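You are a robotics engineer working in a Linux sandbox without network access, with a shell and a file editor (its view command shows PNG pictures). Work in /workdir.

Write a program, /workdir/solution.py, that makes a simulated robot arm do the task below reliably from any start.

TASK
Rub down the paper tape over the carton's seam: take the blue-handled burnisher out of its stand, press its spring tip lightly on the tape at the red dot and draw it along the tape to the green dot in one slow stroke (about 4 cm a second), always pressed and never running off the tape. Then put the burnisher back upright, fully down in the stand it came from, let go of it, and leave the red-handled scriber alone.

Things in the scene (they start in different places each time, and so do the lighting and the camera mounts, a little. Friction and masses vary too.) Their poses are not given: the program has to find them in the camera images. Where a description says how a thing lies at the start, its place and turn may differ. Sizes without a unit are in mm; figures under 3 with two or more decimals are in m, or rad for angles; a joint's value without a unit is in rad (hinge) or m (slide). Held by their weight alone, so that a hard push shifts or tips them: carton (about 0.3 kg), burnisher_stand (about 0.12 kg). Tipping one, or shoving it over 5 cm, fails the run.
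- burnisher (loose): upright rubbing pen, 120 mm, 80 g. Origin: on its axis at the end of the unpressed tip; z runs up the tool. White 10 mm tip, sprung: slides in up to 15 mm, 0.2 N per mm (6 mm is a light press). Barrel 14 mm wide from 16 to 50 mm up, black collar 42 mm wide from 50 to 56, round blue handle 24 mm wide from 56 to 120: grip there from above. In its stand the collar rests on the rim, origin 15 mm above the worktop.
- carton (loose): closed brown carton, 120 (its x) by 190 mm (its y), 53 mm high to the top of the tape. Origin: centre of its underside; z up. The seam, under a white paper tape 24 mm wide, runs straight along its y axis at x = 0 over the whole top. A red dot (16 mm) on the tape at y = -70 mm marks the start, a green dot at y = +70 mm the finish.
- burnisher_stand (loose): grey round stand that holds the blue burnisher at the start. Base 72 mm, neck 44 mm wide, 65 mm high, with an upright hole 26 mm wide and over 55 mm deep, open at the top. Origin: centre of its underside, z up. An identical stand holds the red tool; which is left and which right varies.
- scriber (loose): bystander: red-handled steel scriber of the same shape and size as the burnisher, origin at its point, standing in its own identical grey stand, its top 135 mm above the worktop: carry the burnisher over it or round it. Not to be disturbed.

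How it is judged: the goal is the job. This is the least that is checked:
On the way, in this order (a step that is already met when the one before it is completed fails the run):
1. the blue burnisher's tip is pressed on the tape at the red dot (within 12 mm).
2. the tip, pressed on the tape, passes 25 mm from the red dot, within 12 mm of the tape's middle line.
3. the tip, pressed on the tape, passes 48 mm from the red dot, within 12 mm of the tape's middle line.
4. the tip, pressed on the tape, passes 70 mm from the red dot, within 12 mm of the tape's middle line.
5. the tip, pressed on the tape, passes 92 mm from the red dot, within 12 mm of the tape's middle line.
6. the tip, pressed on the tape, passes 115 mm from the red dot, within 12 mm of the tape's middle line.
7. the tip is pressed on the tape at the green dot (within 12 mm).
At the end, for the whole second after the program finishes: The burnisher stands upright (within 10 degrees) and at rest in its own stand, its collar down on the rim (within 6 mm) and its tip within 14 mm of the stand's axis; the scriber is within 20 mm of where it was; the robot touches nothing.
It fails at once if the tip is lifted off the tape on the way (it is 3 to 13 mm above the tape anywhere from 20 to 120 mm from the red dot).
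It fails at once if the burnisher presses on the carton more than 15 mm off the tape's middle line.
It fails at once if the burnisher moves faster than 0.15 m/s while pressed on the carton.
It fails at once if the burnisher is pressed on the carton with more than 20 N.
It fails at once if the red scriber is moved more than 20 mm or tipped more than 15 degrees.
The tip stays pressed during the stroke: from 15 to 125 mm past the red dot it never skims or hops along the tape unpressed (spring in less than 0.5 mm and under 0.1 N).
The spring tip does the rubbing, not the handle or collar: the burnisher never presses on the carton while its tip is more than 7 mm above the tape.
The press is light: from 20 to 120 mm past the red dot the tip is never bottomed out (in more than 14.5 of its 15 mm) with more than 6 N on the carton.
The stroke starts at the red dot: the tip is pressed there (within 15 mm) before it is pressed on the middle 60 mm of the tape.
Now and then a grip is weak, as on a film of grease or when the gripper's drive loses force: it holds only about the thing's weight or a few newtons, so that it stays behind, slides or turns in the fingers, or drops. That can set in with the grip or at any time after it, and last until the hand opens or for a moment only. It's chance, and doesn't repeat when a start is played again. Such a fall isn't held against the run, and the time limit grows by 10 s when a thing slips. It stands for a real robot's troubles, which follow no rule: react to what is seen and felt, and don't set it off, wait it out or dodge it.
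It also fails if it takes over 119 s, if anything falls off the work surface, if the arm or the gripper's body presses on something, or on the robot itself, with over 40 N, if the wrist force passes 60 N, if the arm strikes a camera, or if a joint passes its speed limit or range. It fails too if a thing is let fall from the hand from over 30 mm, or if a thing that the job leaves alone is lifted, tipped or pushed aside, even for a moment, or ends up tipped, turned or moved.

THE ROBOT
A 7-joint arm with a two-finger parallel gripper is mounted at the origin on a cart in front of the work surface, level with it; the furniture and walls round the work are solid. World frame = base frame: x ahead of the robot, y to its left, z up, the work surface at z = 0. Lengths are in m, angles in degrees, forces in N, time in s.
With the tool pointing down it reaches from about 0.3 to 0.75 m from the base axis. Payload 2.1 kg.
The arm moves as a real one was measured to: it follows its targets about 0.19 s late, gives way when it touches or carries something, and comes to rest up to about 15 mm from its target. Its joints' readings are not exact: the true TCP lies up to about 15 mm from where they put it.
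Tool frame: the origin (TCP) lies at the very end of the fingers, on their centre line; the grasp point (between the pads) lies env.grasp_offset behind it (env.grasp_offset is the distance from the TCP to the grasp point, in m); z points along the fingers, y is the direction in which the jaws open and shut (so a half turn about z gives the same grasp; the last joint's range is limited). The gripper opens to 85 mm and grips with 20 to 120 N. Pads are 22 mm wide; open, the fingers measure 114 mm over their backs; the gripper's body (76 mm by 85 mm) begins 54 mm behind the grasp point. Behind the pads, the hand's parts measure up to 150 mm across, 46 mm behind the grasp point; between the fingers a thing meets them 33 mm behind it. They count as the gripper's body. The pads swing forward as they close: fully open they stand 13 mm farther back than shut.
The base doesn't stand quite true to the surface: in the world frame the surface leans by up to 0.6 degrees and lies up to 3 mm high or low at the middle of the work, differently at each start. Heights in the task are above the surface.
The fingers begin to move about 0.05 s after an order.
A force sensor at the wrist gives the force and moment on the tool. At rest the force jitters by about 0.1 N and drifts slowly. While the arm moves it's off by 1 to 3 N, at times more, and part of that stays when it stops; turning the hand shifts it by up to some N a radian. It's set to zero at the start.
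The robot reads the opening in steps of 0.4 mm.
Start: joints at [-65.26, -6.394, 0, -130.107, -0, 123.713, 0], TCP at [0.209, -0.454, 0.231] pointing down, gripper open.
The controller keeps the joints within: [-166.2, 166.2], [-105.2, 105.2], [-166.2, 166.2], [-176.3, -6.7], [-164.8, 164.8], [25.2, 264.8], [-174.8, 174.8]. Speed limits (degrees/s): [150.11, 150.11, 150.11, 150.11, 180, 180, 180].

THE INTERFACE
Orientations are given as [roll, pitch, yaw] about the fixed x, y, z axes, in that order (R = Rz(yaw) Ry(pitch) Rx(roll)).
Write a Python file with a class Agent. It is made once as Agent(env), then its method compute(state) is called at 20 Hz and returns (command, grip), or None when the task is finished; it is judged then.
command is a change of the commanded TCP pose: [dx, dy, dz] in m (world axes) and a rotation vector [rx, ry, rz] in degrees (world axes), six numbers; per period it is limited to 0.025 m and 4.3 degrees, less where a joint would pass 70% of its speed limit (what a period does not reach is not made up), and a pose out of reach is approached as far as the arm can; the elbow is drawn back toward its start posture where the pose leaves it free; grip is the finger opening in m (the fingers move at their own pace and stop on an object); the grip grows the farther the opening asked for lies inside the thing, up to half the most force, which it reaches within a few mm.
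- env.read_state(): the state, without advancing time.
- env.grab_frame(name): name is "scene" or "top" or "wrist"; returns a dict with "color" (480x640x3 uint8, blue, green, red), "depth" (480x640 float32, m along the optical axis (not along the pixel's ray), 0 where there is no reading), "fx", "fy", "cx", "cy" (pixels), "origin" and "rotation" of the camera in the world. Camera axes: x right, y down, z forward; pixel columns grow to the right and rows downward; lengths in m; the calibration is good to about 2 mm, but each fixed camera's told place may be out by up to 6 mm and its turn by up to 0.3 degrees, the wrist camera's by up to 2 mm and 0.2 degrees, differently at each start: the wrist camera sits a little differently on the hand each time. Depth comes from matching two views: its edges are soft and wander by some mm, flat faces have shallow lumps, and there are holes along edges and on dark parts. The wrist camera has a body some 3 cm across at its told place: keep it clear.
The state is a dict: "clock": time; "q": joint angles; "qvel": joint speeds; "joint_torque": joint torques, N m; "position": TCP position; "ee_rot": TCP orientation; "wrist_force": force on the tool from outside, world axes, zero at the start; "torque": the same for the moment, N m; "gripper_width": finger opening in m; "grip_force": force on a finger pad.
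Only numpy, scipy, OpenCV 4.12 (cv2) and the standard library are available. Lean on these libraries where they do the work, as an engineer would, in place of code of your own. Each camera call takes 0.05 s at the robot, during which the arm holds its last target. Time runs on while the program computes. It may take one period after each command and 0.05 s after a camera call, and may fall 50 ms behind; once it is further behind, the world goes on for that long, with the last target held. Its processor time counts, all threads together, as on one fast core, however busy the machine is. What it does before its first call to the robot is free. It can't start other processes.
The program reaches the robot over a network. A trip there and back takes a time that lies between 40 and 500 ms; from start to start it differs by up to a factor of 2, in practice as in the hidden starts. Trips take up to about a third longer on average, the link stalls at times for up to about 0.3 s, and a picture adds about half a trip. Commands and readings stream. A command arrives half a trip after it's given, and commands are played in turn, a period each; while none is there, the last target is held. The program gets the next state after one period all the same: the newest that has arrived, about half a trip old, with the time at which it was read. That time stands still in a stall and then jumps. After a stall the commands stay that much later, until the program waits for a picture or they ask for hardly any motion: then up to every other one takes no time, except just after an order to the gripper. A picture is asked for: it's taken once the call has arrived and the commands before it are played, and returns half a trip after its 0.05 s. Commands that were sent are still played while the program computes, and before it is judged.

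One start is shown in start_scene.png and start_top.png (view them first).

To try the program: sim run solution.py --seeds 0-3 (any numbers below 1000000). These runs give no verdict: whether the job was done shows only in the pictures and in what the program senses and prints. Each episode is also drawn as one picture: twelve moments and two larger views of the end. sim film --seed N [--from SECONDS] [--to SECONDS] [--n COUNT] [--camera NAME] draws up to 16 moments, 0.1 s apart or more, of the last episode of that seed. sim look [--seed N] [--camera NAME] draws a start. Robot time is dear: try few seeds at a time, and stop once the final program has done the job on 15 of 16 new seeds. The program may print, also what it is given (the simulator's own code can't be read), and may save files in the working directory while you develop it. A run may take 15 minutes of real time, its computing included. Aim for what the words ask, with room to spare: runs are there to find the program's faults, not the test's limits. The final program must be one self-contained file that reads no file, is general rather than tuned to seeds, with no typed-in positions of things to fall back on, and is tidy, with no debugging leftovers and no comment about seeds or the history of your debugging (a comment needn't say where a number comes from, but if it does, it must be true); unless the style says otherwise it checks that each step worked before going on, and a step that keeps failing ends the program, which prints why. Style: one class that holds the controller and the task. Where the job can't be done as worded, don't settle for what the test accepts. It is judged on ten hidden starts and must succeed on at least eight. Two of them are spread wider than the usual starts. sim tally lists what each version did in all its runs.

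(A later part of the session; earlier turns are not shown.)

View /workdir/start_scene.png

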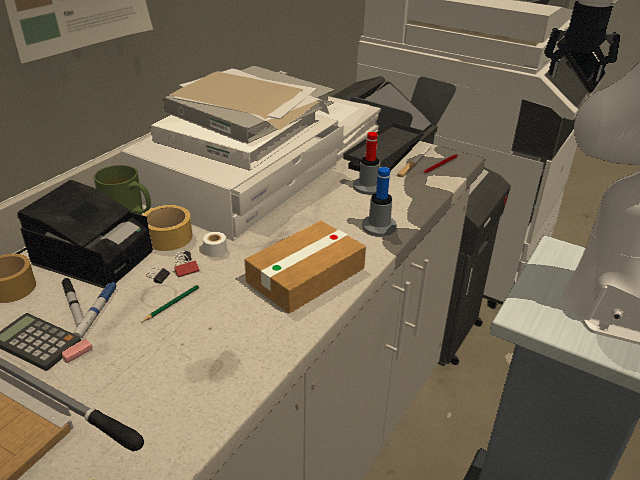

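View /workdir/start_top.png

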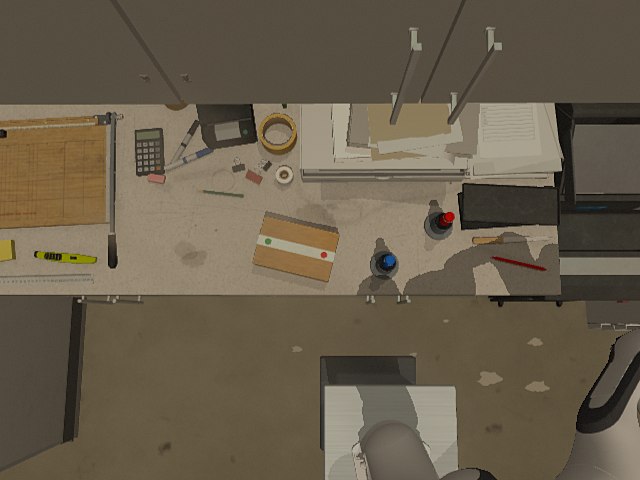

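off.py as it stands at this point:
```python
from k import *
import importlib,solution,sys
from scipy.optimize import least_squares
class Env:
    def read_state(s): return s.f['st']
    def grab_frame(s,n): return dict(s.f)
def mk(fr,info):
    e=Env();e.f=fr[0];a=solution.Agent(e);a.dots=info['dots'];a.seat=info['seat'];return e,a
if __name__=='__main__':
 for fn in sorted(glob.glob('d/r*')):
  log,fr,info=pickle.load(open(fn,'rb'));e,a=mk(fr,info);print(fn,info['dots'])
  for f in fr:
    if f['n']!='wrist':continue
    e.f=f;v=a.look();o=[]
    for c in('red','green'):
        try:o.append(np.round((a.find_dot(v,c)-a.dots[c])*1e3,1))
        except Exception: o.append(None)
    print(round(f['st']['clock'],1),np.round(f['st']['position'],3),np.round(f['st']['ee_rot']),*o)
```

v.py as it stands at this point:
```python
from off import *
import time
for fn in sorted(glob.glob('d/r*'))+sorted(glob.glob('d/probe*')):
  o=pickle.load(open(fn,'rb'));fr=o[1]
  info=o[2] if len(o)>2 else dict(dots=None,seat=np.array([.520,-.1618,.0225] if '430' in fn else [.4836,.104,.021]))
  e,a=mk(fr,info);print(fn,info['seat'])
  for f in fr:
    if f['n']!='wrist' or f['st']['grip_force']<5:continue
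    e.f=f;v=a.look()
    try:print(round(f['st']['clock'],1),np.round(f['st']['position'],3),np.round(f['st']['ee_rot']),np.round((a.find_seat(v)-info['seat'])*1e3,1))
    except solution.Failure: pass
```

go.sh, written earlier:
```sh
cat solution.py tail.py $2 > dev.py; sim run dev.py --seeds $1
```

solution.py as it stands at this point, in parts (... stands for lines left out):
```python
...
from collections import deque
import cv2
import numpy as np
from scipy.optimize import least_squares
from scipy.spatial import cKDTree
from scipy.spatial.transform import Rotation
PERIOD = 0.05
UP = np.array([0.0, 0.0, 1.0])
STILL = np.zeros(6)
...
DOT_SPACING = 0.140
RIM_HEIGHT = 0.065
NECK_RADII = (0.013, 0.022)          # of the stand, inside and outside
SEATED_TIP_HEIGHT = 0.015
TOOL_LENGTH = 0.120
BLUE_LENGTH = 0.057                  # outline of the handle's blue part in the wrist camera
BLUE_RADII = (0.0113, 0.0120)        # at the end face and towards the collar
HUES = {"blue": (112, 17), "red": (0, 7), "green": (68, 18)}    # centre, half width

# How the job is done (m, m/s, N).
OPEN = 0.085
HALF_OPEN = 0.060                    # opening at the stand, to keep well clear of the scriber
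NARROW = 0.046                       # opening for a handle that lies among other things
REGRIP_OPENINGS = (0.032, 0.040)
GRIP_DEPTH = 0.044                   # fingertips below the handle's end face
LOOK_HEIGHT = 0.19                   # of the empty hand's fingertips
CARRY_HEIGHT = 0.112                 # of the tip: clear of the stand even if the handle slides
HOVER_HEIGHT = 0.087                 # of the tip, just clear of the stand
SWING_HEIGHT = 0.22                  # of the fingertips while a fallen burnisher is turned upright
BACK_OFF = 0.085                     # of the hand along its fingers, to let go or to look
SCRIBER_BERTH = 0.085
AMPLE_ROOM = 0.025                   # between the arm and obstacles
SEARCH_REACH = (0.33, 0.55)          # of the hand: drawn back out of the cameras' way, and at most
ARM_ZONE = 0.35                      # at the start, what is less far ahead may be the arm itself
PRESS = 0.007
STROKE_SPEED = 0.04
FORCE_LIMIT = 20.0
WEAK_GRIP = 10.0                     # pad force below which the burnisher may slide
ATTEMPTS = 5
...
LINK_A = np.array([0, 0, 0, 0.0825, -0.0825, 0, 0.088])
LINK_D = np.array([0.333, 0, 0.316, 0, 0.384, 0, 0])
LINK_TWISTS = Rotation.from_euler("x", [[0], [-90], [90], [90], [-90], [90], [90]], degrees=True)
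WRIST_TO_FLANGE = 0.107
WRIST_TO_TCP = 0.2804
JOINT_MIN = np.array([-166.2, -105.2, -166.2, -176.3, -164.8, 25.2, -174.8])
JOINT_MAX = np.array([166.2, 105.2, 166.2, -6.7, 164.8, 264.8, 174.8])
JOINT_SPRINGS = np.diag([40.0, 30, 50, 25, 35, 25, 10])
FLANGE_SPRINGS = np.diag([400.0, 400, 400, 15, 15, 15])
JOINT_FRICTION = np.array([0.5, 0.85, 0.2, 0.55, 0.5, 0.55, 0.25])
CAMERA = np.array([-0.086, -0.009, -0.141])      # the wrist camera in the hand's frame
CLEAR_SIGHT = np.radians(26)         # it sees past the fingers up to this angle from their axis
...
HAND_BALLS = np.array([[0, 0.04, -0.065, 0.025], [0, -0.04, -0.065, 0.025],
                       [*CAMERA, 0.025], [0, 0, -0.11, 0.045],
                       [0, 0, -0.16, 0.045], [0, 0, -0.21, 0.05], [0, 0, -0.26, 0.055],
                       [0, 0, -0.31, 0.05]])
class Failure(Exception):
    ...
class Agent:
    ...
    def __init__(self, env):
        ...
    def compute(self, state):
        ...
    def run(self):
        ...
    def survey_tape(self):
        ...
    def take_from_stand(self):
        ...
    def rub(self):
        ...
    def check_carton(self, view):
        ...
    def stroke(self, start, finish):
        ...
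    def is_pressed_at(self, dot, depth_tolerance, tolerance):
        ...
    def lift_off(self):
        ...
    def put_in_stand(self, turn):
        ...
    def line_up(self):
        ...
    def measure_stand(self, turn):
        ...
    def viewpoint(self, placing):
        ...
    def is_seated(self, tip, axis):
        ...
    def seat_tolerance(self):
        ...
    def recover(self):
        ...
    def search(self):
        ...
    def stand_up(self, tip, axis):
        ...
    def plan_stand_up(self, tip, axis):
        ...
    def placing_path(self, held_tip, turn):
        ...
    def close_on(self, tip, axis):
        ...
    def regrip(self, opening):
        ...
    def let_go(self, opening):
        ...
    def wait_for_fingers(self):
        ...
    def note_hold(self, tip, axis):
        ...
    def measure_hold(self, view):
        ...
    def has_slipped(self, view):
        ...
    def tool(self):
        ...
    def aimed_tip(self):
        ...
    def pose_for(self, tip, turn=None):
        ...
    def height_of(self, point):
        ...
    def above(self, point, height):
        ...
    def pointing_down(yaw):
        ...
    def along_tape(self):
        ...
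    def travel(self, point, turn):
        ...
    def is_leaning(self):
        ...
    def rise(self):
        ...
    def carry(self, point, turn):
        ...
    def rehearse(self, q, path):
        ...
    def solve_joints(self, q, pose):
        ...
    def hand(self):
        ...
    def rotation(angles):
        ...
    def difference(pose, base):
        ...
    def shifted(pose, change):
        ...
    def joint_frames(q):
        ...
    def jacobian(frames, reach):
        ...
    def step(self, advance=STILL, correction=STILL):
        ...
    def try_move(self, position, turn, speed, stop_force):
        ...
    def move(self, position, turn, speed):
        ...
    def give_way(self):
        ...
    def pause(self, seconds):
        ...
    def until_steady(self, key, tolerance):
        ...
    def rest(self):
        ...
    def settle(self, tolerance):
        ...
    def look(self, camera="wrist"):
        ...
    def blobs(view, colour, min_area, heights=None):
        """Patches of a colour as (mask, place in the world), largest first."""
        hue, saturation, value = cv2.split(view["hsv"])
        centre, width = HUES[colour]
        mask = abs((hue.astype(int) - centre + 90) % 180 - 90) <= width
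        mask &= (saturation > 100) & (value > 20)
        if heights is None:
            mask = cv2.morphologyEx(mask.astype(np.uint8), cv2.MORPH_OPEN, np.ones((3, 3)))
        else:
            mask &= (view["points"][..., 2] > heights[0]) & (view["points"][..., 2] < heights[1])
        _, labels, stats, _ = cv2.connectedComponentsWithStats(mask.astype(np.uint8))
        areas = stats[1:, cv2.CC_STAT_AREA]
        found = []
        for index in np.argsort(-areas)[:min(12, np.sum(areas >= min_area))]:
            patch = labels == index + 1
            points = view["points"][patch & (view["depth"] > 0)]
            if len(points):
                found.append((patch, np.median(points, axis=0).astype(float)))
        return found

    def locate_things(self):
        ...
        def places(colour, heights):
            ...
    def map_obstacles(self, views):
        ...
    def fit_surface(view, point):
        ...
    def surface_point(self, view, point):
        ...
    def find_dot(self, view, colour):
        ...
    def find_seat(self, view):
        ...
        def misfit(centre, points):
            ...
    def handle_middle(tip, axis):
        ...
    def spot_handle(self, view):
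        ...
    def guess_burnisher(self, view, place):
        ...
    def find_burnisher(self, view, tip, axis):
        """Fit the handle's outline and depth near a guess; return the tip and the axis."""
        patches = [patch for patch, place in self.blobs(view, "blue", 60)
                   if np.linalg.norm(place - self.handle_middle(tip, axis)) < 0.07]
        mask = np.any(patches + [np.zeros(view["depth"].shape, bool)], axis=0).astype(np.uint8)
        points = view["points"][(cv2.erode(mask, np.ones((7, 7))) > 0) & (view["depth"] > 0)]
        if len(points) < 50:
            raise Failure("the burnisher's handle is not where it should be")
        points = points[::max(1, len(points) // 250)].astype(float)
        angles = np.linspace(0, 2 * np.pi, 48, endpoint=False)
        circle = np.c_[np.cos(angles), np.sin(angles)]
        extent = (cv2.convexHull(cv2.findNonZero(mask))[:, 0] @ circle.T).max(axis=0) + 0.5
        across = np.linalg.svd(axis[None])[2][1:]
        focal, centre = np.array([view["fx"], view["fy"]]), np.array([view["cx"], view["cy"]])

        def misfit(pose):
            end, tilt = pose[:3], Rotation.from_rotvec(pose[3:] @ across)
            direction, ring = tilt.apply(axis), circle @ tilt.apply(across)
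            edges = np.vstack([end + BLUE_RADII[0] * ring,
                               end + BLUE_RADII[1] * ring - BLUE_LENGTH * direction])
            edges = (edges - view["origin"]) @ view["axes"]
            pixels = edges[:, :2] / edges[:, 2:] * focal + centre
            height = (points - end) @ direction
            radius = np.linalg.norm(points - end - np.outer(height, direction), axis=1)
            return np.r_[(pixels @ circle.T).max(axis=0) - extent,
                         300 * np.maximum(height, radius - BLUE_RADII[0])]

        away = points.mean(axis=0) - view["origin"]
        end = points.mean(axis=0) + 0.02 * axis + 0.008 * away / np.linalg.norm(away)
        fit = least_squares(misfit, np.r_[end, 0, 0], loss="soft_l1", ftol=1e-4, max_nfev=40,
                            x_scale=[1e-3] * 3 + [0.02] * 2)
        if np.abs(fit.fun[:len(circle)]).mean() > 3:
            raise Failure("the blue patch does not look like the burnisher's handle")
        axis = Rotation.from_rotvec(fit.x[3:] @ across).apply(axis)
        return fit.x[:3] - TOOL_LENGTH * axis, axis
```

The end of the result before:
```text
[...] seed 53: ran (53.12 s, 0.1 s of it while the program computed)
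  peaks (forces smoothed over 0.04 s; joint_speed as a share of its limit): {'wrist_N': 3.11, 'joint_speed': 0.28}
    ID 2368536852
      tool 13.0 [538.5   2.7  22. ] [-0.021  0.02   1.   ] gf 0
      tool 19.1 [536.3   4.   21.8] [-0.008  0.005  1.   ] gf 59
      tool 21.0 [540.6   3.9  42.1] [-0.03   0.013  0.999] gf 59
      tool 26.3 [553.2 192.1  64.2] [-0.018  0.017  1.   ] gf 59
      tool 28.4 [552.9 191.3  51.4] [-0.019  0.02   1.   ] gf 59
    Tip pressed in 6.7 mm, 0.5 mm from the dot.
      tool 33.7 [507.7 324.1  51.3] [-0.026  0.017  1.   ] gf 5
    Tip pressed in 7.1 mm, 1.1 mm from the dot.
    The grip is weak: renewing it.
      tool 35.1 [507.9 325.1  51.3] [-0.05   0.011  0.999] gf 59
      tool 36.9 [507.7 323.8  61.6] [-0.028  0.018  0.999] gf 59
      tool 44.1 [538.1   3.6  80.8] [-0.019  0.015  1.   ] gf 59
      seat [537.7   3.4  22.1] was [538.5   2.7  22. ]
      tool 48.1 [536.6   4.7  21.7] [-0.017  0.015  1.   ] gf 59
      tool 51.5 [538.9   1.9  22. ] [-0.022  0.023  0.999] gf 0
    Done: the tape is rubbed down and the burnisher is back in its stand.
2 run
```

```bash
cd /workdir; rm d/r*; sim run solution.py --seeds 100-115 > final.txt; grep -v "printed\|drawn" final.txt | sed 's/(forces smoothed.*limit)//'; grep drawn final.txt | head -2
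```

```text
seed 100: ran (50.33 s, 0.1 s of it while the program computed)
  peaks : {'wrist_N': 3.57, 'joint_speed': 0.44}
    Tip pressed in 6.6 mm, 1.4 mm from the dot.
    Tip pressed in 7.6 mm, 1.1 mm from the dot.
    Done: the tape is rubbed down and the burnisher is back in its stand.
seed 101: ran (51.84 s, 0.07 s of it while the program computed)
  peaks : {'wrist_N': 2.61, 'joint_speed': 0.26}
    Tip pressed in 5.9 mm, 0.6 mm from the dot.
    Tip pressed in 7.5 mm, 1.8 mm from the dot.
    Done: the tape is rubbed down and the burnisher is back in its stand.
seed 102: ran (53.63 s, 0.05 s of it while the program computed)
  peaks : {'wrist_N': 2.72, 'joint_speed': 0.31}
    Tip pressed in 5.9 mm, 0.7 mm from the dot.
    Tip pressed in 7.5 mm, 1.9 mm from the dot.
    Done: the tape is rubbed down and the burnisher is back in its stand.
seed 103: ran (59.86 s, 0.09 s of it while the program computed)
  peaks : {'wrist_N': 4.42, 'joint_speed': 0.3}
    Tip pressed in 6.2 mm, 0.8 mm from the dot.
    Tip pressed in 7.6 mm, 2.0 mm from the dot.
    Done: the tape is rubbed down and the burnisher is back in its stand.
seed 104: ran (66.2 s)
  peaks : {'wrist_N': 2.42, 'joint_speed': 0.41}
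    At 19.2 s: the burnisher slips in the fingers.
    Tip pressed in 5.7 mm, 0.7 mm from the dot.
    Tip pressed in 7.8 mm, 1.3 mm from the dot.
    Done: the tape is rubbed down and the burnisher is back in its stand.
seed 105: ran (65.37 s, 0.07 s of it while the program computed)
  peaks : {'wrist_N': 2.49, 'joint_speed': 0.34}
    Tip pressed in 6.2 mm, 0.8 mm from the dot.
    Tip pressed in 8.0 mm, 0.5 mm from the dot.
    Done: the tape is rubbed down and the burnisher is back in its stand.
seed 106: ran (46.11 s, 0.05 s of it while the program computed)
  peaks : {'wrist_N': 4.24, 'joint_speed': 0.25}
    Tip pressed in 6.8 mm, 1.2 mm from the dot.
    Tip pressed in 7.4 mm, 0.5 mm from the dot.
    Done: the tape is rubbed down and the burnisher is back in its stand.
seed 107: ran (52.23 s, 0.05 s of it while the program computed)
  peaks : {'wrist_N': 2.34, 'joint_speed': 0.27}
    Tip pressed in 6.0 mm, 0.6 mm from the dot.
    Tip pressed in 7.4 mm, 1.4 mm from the dot.
    Done: the tape is rubbed down and the burnisher is back in its stand.
seed 108: ran (21.32 s, 0.07 s of it while the program computed)
  peaks : {'wrist_N': 0.57, 'joint_speed': 0.27}
    At 7.2 s: the wrist camera does not show the green dot.
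    At 10.4 s: the wrist camera does not show the green dot.
    At 13.7 s: the wrist camera does not show the green dot.
    At 16.8 s: the wrist camera does not show the green dot.
    At 19.9 s: the wrist camera does not show the green dot.
    Giving up after 5 attempts, for the reasons above.
seed 109: ran (58.25 s, 0.06 s of it while the program computed)
  peaks : {'wrist_N': 2.99, 'joint_speed': 0.32}
    Tip pressed in 6.9 mm, 1.3 mm from the dot.
    Tip pressed in 7.8 mm, 0.9 mm from the dot.
    Done: the tape is rubbed down and the burnisher is back in its stand.
seed 110: ran (51.62 s, 0.05 s of it while the program computed)
  peaks : {'wrist_N': 2.68, 'joint_speed': 0.27}
    Tip pressed in 6.4 mm, 0.9 mm from the dot.
    Tip pressed in 7.3 mm, 2.0 mm from the dot.
    Done: the tape is rubbed down and the burnisher is back in its stand.
seed 111: ran (49.56 s, 0.05 s of it while the program computed)
  peaks : {'wrist_N': 3.6, 'joint_speed': 0.23}
    Tip pressed in 5.5 mm, 0.3 mm from the dot.
    Tip pressed in 7.5 mm, 2.5 mm from the dot.
    Done: the tape is rubbed down and the burnisher is back in its stand.
seed 112: ran (63.99 s, 0.07 s of it while the program computed)
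  peaks : {'wrist_N': 3.33, 'joint_speed': 0.35}
    Tip pressed in 6.2 mm, 1.1 mm from the dot.
    Tip pressed in 7.7 mm, 1.1 mm from the dot.
    Done: the tape is rubbed down and the burnisher is back in its stand.
seed 113: ran (58.62 s, 0.07 s of it while the program computed)
  peaks : {'wrist_N': 2.84, 'joint_speed': 0.26}
    Tip pressed in 6.2 mm, 0.4 mm from the dot.
    Tip pressed in 7.5 mm, 0.5 mm from the dot.
    Done: the tape is rubbed down and the burnisher is back in its stand.
seed 114: ran (49.04 s, 0.05 s of it while the program computed)
  peaks : {'wrist_N': 2.91, 'joint_speed': 0.27}
    Tip pressed in 7.2 mm, 1.4 mm from the dot.
    Tip pressed in 7.3 mm, 0.4 mm from the dot.
    Done: the tape is rubbed down and the burnisher is back in its stand.
seed 115: ran (48.58 s, 0.06 s of it while the program computed)
  peaks : {'wrist_N': 3.9, 'joint_speed': 0.24}
    Tip pressed in 6.3 mm, 0.8 mm from the dot.
    Tip pressed in 7.3 mm, 2.0 mm from the dot.
    Done: the tape is rubbed down and the burnisher is back in its stand.
16 run
seed 100 drawn, picture: /workdir/pics/film_71_100.png
seed 101 drawn, picture: /workdir/pics/film_71_101.png
```

View /workdir/pics/film_71_108.png

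```bash
cd /workdir; sh go.sh 108 | head -8; cat > v.py <<'E'
from off import *
log,fr,info=pickle.load(open(glob.glob('d/r*')[0],'rb'));e,a=mk(fr,info);print(info)
for f in fr[:3]:
    e.f=f;v=a.look()
    for c in('red','green'):
        print(f['n'],c,[(int(p.sum()),pl.round(3).tolist(),np.median(v['hsv'][p],0).tolist()) for p,pl in a.blobs(v,c,10,(.03,.075) if f['n']!='wrist' else None)])
cv2.imwrite('a.png',np.hstack([f['color'] for f in fr[:3]]))
E
python3 v.py
```

View /workdir/a.png

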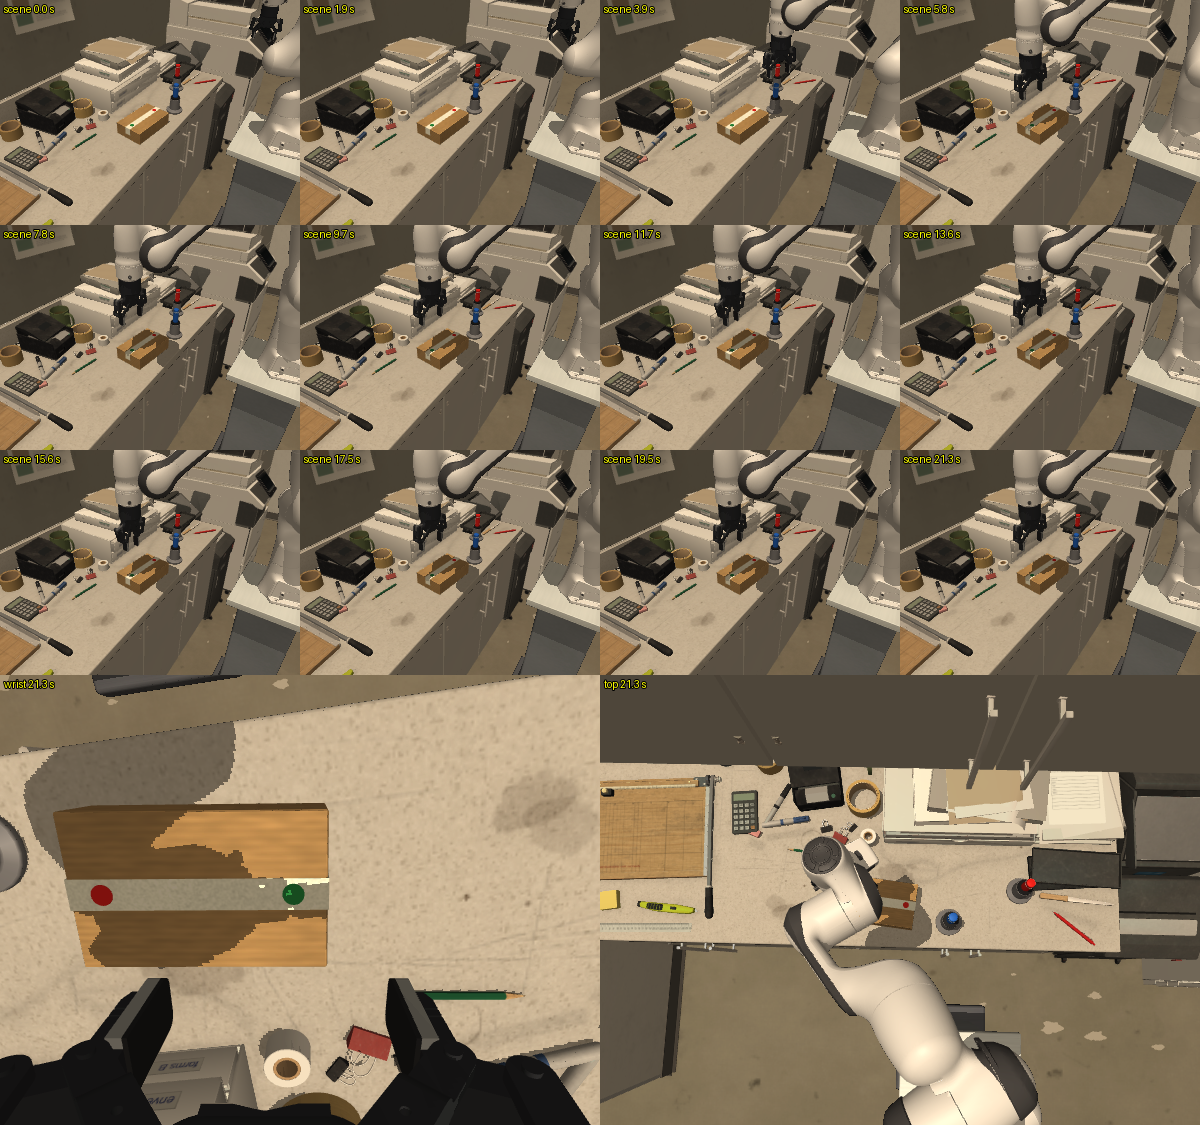

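```text
seed 108: ran (21.32 s, 0.06 s of it while the program computed)
  peaks (forces smoothed over 0.04 s; joint_speed as a share of its limit): {'wrist_N': 0.58, 'joint_speed': 0.27}
  printed:
    ID 2516634545
    At 7.2 s: the wrist camera does not show the green dot.
    At 10.4 s: the wrist camera does not show the green dot.
    At 13.7 s: the wrist camera does not show the green dot.
    At 16.8 s: the wrist camera does not show the green dot.
{'dots': {'red': array([0.4786, 0.1479, 0.0521]), 'green': array([0.4942, 0.2874, 0.0564])}, 'seat': array([0.4366, 0.0342, 0.015 ]), 'scriber': array([ 0.528 , -0.1584,  0.1068]), 'trip': 0.2820769230769231}
top red [(33, [0.479, 0.148, 0.052], [2.0, 254.0, 176.0])]
top green [(28, [0.494, 0.287, 0.056], [67.5, 194.5, 122.0])]
scene red [(32, [0.47, 0.152, 0.057], [1.0, 255.0, 199.0])]
scene green [(35, [0.486, 0.292, 0.059], [67.0, 233.0, 113.0])]
wrist red [(1202, [0.679, 0.338, 0.021], [4.0, 167.5, 129.0]), (451, [0.489, 0.149, 0.06], [2.0, 228.0, 103.0])]
wrist green [(461, [0.64, 0.435, 0.017], [59.0, 106.0, 69.0]), (47, [0.503, 0.285, 0.06], [60.0, 163.0, 125.0])]
```

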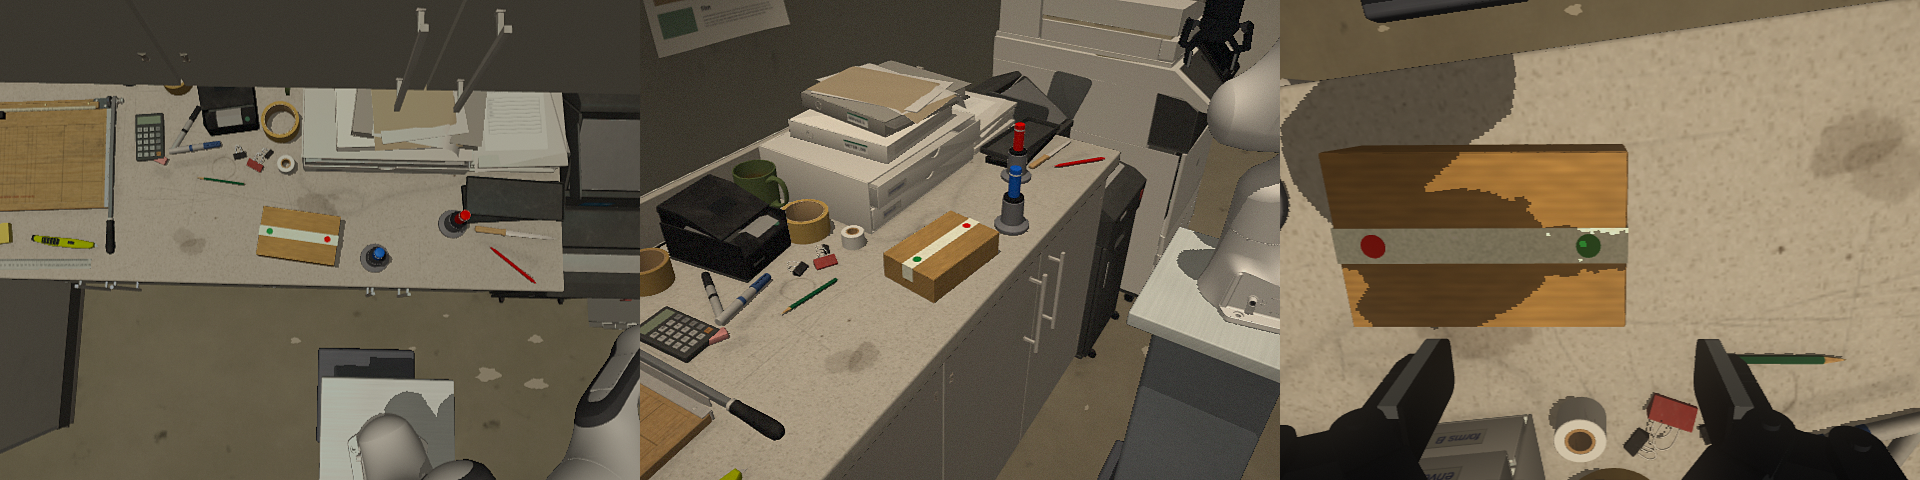

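```bash
cd /workdir; sed -i 's/"green": (68, 18)/"green": (62, 28)/' solution.py; sh go.sh 108 | head -9; cat > v.py <<'E'
from off import *
pc=lambda a:np.percentile(a.reshape(-1,3),[2,50,98],axis=0).round().astype(int).tolist()
fn=sorted(glob.glob('d/r*'))[-1]
log,fr,info=pickle.load(open(fn,'rb'));e,a=mk(fr,info)
h=cv2.cvtColor(fr[2]['color'],cv2.COLOR_BGR2HSV);print('green',pc(h[244:254,304:316]),'tape',pc(h[232:260,120:220]),'carton shade',pc(h[165:220,70:130]),'red',pc(h[240:252,88:98]))
for f in fr[2:]:
    e.f=f;v=a.look();b=a.blobs(v,'blue',60)
    if b: print(round(f['st']['clock'],1),[int(p.sum()) for p,_ in b],pc(v['hsv'][cv2.erode(b[0][0].astype('u1'),np.ones((5,5)))>0]))
# stress: further colour casts and exposure
for g in ([1,1,1],[.85,1,1.1],[.75,1,1.2],[1.25,1,.85],[1.5,1,.75],[.5,.5,.5],[1.6,1.6,1.6]):
    def V(i):
        e.f={**fr[i],'color':np.clip(fr[i]['color']*np.array(g),0,255).astype('u1')};return a.look()
    o=[]
    for i,c in((2,'green'),(3,'red')):
        try:o.append(np.round((a.find_dot(V(i),c)-a.dots[c])*1e3,1))
        except solution.Failure as x:o.append('FAIL')
    for i in(4,5,7):
        st=fr[i]['st'];t=a.seat if i<7 else st['position']-[0,0,.076]
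        try:o.append(np.round(a.find_burnisher(V(i),t,solution.UP)[0]*1e3,1))
        except solution.Failure as x:o.append('FAIL')
    print(g,*o)
E
python3 v.py
```

```text
seed 108: ran (51.67 s, 0.05 s of it while the program computed)
  peaks (forces smoothed over 0.04 s; joint_speed as a share of its limit): {'wrist_N': 2.43, 'joint_speed': 0.33}
  printed:
    ID 2528750945
    Tip pressed in 6.5 mm, 1.3 mm from the dot.
    Tip pressed in 7.5 mm, 1.7 mm from the dot.
      seat [447.6  29.7  20.4] was [449.1  28.8  20.3]
    Done: the tape is rubbed down and the burnisher is back in its stand.
seed 108 drawn, picture: /workdir/pics/film_73_108.png
green [[48, 142, 60], [49, 146, 64], [60, 165, 127]] tape [[20, 63, 112], [22, 67, 119], [23, 71, 124]] carton shade [[15, 164, 69], [16, 170, 75], [17, 174, 81]] red [[2, 223, 102], [2, 228, 103], [2, 233, 104]]
10.0 [2211, 1894] [[110, 137, 54], [111, 170, 84], [112, 183, 89]]
12.8 [1755, 906] [[111, 115, 71], [112, 134, 96], [113, 149, 101]]
18.9 [5768, 3664] [[109, 170, 77], [110, 194, 109], [111, 205, 114]]
20.8 [5771, 3634] [[109, 168, 74], [110, 193, 105], [111, 205, 110]]
25.2 [5778, 3606] [[109, 184, 65], [110, 201, 92], [111, 211, 98]]
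28.0 [5762, 3625] [[109, 177, 66], [110, 197, 94], [111, 208, 99]]
33.2 [5789, 3635, 111] [[109, 190, 61], [110, 205, 87], [111, 215, 92]]
35.1 [5786, 3634, 185, 98] [[109, 176, 61], [110, 202, 87], [111, 212, 92]]
42.7 [5772, 3606] [[109, 178, 70], [110, 196, 99], [111, 207, 105]]
46.8 [5769, 3648] [[109, 170, 77], [110, 194, 108], [111, 205, 113]]
50.2 [1893, 899] [[111, 120, 70], [112, 136, 94], [113, 153, 99]]
[1, 1, 1] [0. 0. 0.] [0. 0. 0.] [449.1  28.8  20.3] [446.4  28.9  19.8] [486.1 146.6  64.2]
[0.85, 1, 1.1] [0.1 0.  0. ] [0. 0. 0.] FAIL [447.1  28.7  19.8] [486.7 146.1  64.3]
[0.75, 1, 1.2] [0.1 0.1 0. ] [0. 0. 0.] FAIL [447.3  28.8  19.8] [498.5 141.   66.1]
[1.25, 1, 0.85] [0.1 0.1 0. ] [0. 0. 0.] [448.   29.2  20.2] [445.7  29.1  19.8] [485.2 146.9  64.3]
[1.5, 1, 0.75] [0.1 0.1 0. ] [-0. -0. -0.] [446.5  29.5  20.2] FAIL FAIL
[0.5, 0.5, 0.5] [0. 0. 0.] [-0. -0. -0.] [449.1  28.8  20.3] [446.6  28.9  19.8] [486.2 146.5  64.2]
[1.6, 1.6, 1.6] [0. 0. 0.] [0. 0. 0.] [449.1  28.8  20.3] [446.4  28.9  19.7] [486.2 146.6  64.2]
```

```bash
cd /workdir; python3 - <<'E'
s=open('/workdir/solution.py').read()
def rep(a,b,n=1):
    global s
    assert s.count(a)==n,(a,s.count(a))
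    s=s.replace(a,b)
rep("""        mask &= (saturation > 100) & (value > 20)
""","""        mask &= value > 28
        # Coloured light washes a colour out, so go by the most vivid of it in this picture.
        vivid = np.sort(saturation[mask])[-3 * min_area:].min(initial=255)
        mask &= saturation > np.clip(vivid / 2, 55, 120)
""")
rep("""        mask = np.any(patches + [np.zeros(view["depth"].shape, bool)], axis=0).astype(np.uint8)
""","""        mask = np.zeros(view["depth"].shape, np.uint8)
        for patch in patches:
            if patch.sum() > 0.1 * patches[0].sum():
                mask[patch] = 1
""")
open('/workdir/solution.py','w').write(s)
E
python3 v.py | tail -7; cat > v2.py <<'E'
from off import *
G=([1,1,1],[.85,1,1.1],[.75,1,1.2],[1.25,1,.85],[.55,.55,.55],[1.6,1.6,1.6])
cast=lambda f,g:{**f,'color':np.clip(f['color']*np.array(g),0,255).astype('u1')}
for fn in sorted(glob.glob('d/cap*')):
    F=pickle.load(open(fn,'rb'));o=[]
    for g in G:
        class E2:
            def read_state(s):return F['st']
            def grab_frame(s,n):return cast(F[n],g)
        a=solution.Agent(E2())
        try:
            a.locate_things();x=np.r_[a.seat[:2],a.scriber[:2],a.dots['red'][:2],a.dots['green'][:2]]
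            if g==G[0]:x0=x
            o.append(round(abs(x-x0).max()*1e3))
        except solution.Failure:o.append('FAIL')
    print(x0.round(3),o)
for fn in sorted(glob.glob('d/probe*')):
  fr=pickle.load(open(fn,'rb'))[1];e,a=mk(fr,dict(dots=None,seat=None))
  for f in fr:
    if f['n']=='wrist' and f['tag'] in('above','close','hover'):
        o=[];p=f['st']['position'];t=np.r_[p[:2],.02] if f['tag']=='above' else p-[0,0,.08]
        for g in G:
            e.f=cast(f,g)
            try:
                x=a.find_burnisher(a.look(),t,solution.UP)[0]
                if g==G[0]:x0=x
                o.append(round(abs(x-x0).max()*1e3,1))
            except solution.Failure:o.append('FAIL')
        print(f['tag'],x0,np.array(o))
E
python3 v2.py
```

```text
[1, 1, 1] [0.1 0.  0. ] [0. 0. 0.] [448.7  29.   20.3] [446.6  28.9  19.8] [486.2 146.6  64.3]
[0.85, 1, 1.1] [0.1 0.  0. ] [0. 0. 0.] [449.1  28.8  20.3] [447.   28.8  19.8] [486.6 146.4  64.3]
[0.75, 1, 1.2] [0.1 0.1 0. ] [0. 0. 0.] FAIL [447.1  28.7  19.7] [492.3 141.5  65.1]
[1.25, 1, 0.85] [ 0.1 -0.   0. ] [-0.  0. -0.] [447.8  29.3  20.3] [445.8  29.   19.8] [485.6 146.8  64.2]
[1.5, 1, 0.75] [0.1 0.1 0. ] [0. 0. 0.] [446.5  29.5  20.2] FAIL FAIL
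[0.5, 0.5, 0.5] [0.3 0.  0. ] [-0. -0. -0.] [449.   28.9  20.3] [446.9  28.9  19.8] [486.3 146.7  64.1]
[1.6, 1.6, 1.6] [0.1 0.  0. ] [0. 0. 0.] [448.7  29.   20.3] [446.4  28.9  19.7] [486.3 146.6  64.4]
[ 0.515 -0.148  0.553  0.064  0.465  0.171  0.519  0.303] [0, 7, 7, 2, 0, 1]
[ 0.47   0.118  0.475 -0.135  0.544  0.227  0.496  0.359] [0, 0, 0, 1, 0, 0]
[ 0.519  0.095  0.474 -0.131  0.498  0.209  0.488  0.35 ] [0, 1, 2, 1, 0, 0]
[ 0.529  0.001  0.458 -0.167  0.514  0.155  0.56   0.289] [0, 1, 3, 1, 1, 0]
[ 0.458 -0.021  0.552  0.029  0.443  0.187  0.49   0.32 ] [0, 0, 0, 1, 1, 0]
[ 0.562 -0.036  0.512 -0.126  0.478  0.112  0.493  0.251] [0, 3, 3, 3, 0, 0]
[ 0.503 -0.079  0.421 -0.163  0.5    0.182  0.524  0.319] [0, 1, 2, 0, 2, 0]
[ 0.558 -0.133  0.469 -0.007  0.448  0.103  0.478  0.241] [0, 1, 1, 1, 5, 0]
above [ 0.5203 -0.1631  0.0225] [0.  0.2 0.5 0.5 0.6 0.8]
close [ 0.519  -0.1596  0.0221] [0.  0.2 0.4 0.2 0.6 0.1]
hover [0.4666 0.1727 0.0794] [0.  0.2 0.4 0.3 0.8 0.2]
above [0.484  0.1031 0.021 ] [0.  0.2 0.6 0.8 0.9 0. ]
close [0.4816 0.1047 0.0206] [0.  0.2 0.4 0.4 0.6 0.3]
hover [0.5453 0.2247 0.0789] [0.  0.4 0.7 0.1 0.7 0.1]
```

```bash
cd /workdir; sim run solution.py --seeds 200-215 > final.txt; grep -v "printed\|drawn" final.txt | sed 's/(forces smoothed.*limit)//'; python3 - <<'E'
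import re,cv2,numpy as np
fs=re.findall(r'picture: (\S+)',open('/workdir/final.txt').read());print(fs)
ims=[cv2.imread(f) for f in fs];T=[np.hstack([cv2.resize(i[675:,:600],(240,180)),cv2.resize(i[480:660,950:1190],(240,180))]) for i in ims]
while len(T)%4:T.append(T[0]*0)
cv2.imwrite('/workdir/a.png',np.vstack([np.hstack(T[i:i+4]) for i in range(0,len(T),4)]))
E
```

View /workdir/a.png

```text
seed 200: ran (56.93 s, 0.08 s of it while the program computed)
  peaks : {'wrist_N': 2.28, 'joint_speed': 0.37}
    Tip pressed in 6.0 mm, 0.9 mm from the dot.
    Tip pressed in 7.3 mm, 1.4 mm from the dot.
    Done: the tape is rubbed down and the burnisher is back in its stand.
seed 201: ran (57.99 s, 0.07 s of it while the program computed)
  peaks : {'wrist_N': 2.32, 'joint_speed': 0.26}
    Tip pressed in 6.4 mm, 0.5 mm from the dot.
    Tip pressed in 7.4 mm, 2.5 mm from the dot.
    Done: the tape is rubbed down and the burnisher is back in its stand.
seed 202: ran (49.78 s, 0.07 s of it while the program computed)
  peaks : {'wrist_N': 3.21, 'joint_speed': 0.25}
    Tip pressed in 5.8 mm, 0.6 mm from the dot.
    Tip pressed in 7.2 mm, 2.1 mm from the dot.
    Done: the tape is rubbed down and the burnisher is back in its stand.
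seed 203: ran (49.88 s, 0.09 s of it while the program computed)
  peaks : {'wrist_N': 3.0, 'joint_speed': 0.41}
    Tip pressed in 7.2 mm, 1.1 mm from the dot.
    Tip pressed in 7.6 mm, 0.6 mm from the dot.
    Done: the tape is rubbed down and the burnisher is back in its stand.
seed 204: ran (55.67 s, 0.05 s of it while the program computed)
  peaks : {'wrist_N': 3.22, 'joint_speed': 0.33}
    Tip pressed in 6.9 mm, 1.1 mm from the dot.
    Tip pressed in 7.9 mm, 1.2 mm from the dot.
    Done: the tape is rubbed down and the burnisher is back in its stand.
seed 205: ran (51.04 s)
  peaks : {'wrist_N': 2.3, 'joint_speed': 0.35}
    Tip pressed in 9.9 mm, 0.1 mm from the dot.
    Tip pressed in 8.3 mm, 0.8 mm from the dot.
    Tip pressed in 7.9 mm, 1.9 mm from the dot.
    Done: the tape is rubbed down and the burnisher is back in its stand.
seed 206: ran (48.87 s, 0.1 s of it while the program computed)
  peaks : {'wrist_N': 2.26, 'joint_speed': 0.34}
    Tip pressed in 7.1 mm, 1.4 mm from the dot.
    Tip pressed in 7.8 mm, 1.4 mm from the dot.
    Done: the tape is rubbed down and the burnisher is back in its stand.
seed 207: ran (59.63 s, 0.07 s of it while the program computed)
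  peaks : {'wrist_N': 2.45, 'joint_speed': 0.3}
    Tip pressed in 6.5 mm, 1.4 mm from the dot.
    Tip pressed in 7.7 mm, 1.0 mm from the dot.
    Done: the tape is rubbed down and the burnisher is back in its stand.
seed 208: ran (55.93 s, 0.11 s of it while the program computed)
  peaks : {'wrist_N': 3.67, 'joint_speed': 0.28}
    Tip pressed in 6.8 mm, 1.5 mm from the dot.
    Tip pressed in 7.8 mm, 2.2 mm from the dot.
    Done: the tape is rubbed down and the burnisher is back in its stand.
seed 209: ran (47.54 s, 0.07 s of it while the program computed)
  peaks : {'wrist_N': 3.33, 'joint_speed': 0.28}
    Tip pressed in 6.7 mm, 1.2 mm from the dot.
    Tip pressed in 7.5 mm, 0.4 mm from the dot.
    Done: the tape is rubbed down and the burnisher is back in its stand.
seed 210: ran (45.73 s, 0.07 s of it while the program computed)
  peaks : {'wrist_N': 3.88, 'joint_speed': 0.26}
    Tip pressed in 6.3 mm, 1.1 mm from the dot.
    Tip pressed in 7.4 mm, 1.6 mm from the dot.
    Done: the tape is rubbed down and the burnisher is back in its stand.
seed 211: ran (53.76 s, 0.09 s of it while the program computed)
  peaks : {'wrist_N': 3.51, 'joint_speed': 0.26}
    Tip pressed in 6.9 mm, 1.1 mm from the dot.
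    Tip pressed in 7.7 mm, 0.6 mm from the dot.
    Done: the tape is rubbed down and the burnisher is back in its stand.
seed 212: ran (54.6 s, 0.07 s of it while the program computed)
  peaks : {'wrist_N': 3.67, 'joint_speed': 0.46}
    Tip pressed in 6.4 mm, 1.0 mm from the dot.
    Tip pressed in 7.7 mm, 0.8 mm from the dot.
    Done: the tape is rubbed down and the burnisher is back in its stand.
seed 213: ran (52.13 s, 0.05 s of it while the program computed)
  peaks : {'wrist_N': 2.25, 'joint_speed': 0.29}
    Tip pressed in 6.6 mm, 1.1 mm from the dot.
    Tip pressed in 7.5 mm, 0.6 mm from the dot.
    Done: the tape is rubbed down and the burnisher is back in its stand.
seed 214: ran (48.55 s, 0.07 s of it while the program computed)
  peaks : {'wrist_N': 3.5, 'joint_speed': 0.29}
    Tip pressed in 6.8 mm, 0.7 mm from the dot.
    Tip pressed in 7.5 mm, 0.9 mm from the dot.
    Done: the tape is rubbed down and the burnisher is back in its stand.
seed 215: ran (46.49 s)
  peaks : {'wrist_N': 2.61, 'joint_speed': 0.24}
    Tip pressed in 6.5 mm, 0.4 mm from the dot.
    Tip pressed in 6.8 mm, 2.1 mm from the dot.
    Done: the tape is rubbed down and the burnisher is back in its stand.
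16 run
['/workdir/pics/film_89_200.png', '/workdir/pics/film_89_201.png', '/workdir/pics/film_89_202.png', '/workdir/pics/film_89_203.png', '/workdir/pics/film_89_204.png', '/workdir/pics/film_89_205.png', '/workdir/pics/film_89_206.png', '/workdir/pics/film_89_207.png', '/workdir/pics/film_89_208.png', '/workdir/pics/film_89_209.png', '/workdir/pics/film_89_210.png', '/workdir/pics/film_89_211.png', '/workdir/pics/film_89_212.png', '/workdir/pics/film_89_213.png', '/workdir/pics/film_89_214.png', '/workdir/pics/film_89_215.png']
```

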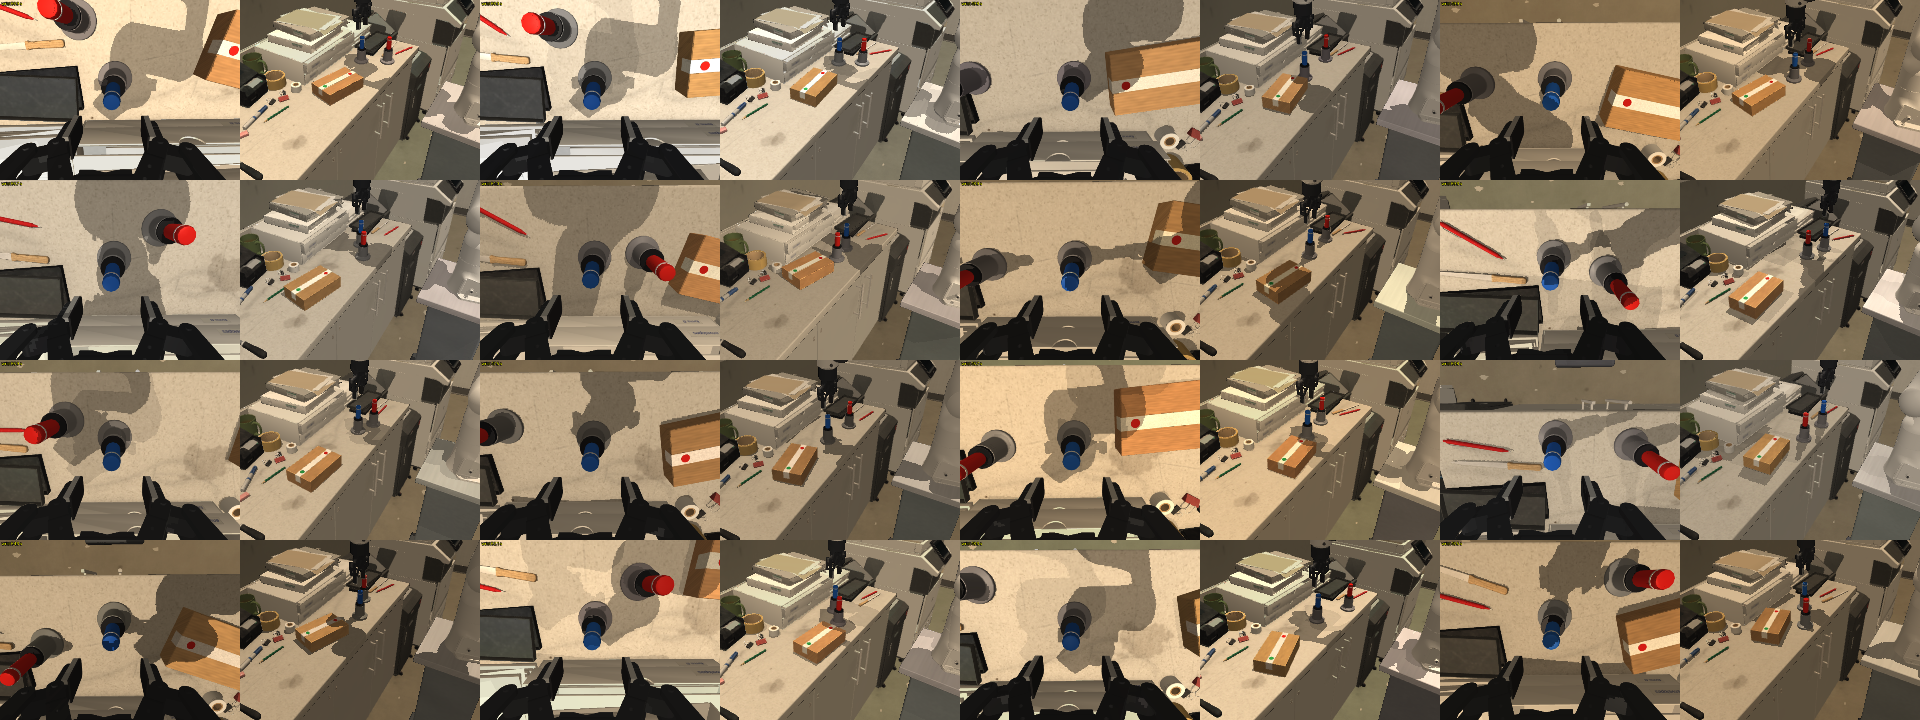

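```bash
cd /workdir; sim tally | tail -6; mkdir -p scratch; mv d a.png b.png o.txt go.sh $(ls *.py | grep -v '^solution.py$') scratch/; grep -n "print(\|open(" solution.py; ls
```

```text
version 14, dev.py: 2 runs, on seeds 50-51; peak wrist force 3 N, highest fall 0 mm, largest shift of a thing to be left alone 0 mm
version 15, dev.py: 2 runs, on seeds 52-53; peak wrist force 3 N, highest fall 0 mm, largest shift of a thing to be left alone 0 mm
version 16, solution.py: 16 runs, on seeds 100-115; peak wrist force 4 N, highest fall 0 mm, largest shift of a thing to be left alone 0 mm
version 17, dev.py: 1 runs, on seeds 108; peak wrist force 1 N, highest fall 0 mm, largest shift of a thing to be left alone 0 mm
version 18, dev.py: 1 runs, on seeds 108; peak wrist force 2 N, highest fall 0 mm, largest shift of a thing to be left alone 0 mm
version 19, solution.py as it stands: 16 runs, on seeds 200-215; peak wrist force 4 N, highest fall 0 mm, largest shift of a thing to be left alone 0 mm
127:                print("Done: the tape is rubbed down and the burnisher is back in its stand.")
130:                print(f"At {self.state['clock']:.1f} s: {reason}.")
131:        print(f"Giving up after {ATTEMPTS} attempts, for the reasons above.")
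217:        print(f"Tip pressed in {press * 1000:.1f} mm, {miss * 1000:.1f} mm from the dot.")
426:        print("The grip is weak: renewing it.")
final.txt
pics
scratch
solution.py
start_scene.png
start_top.png
```

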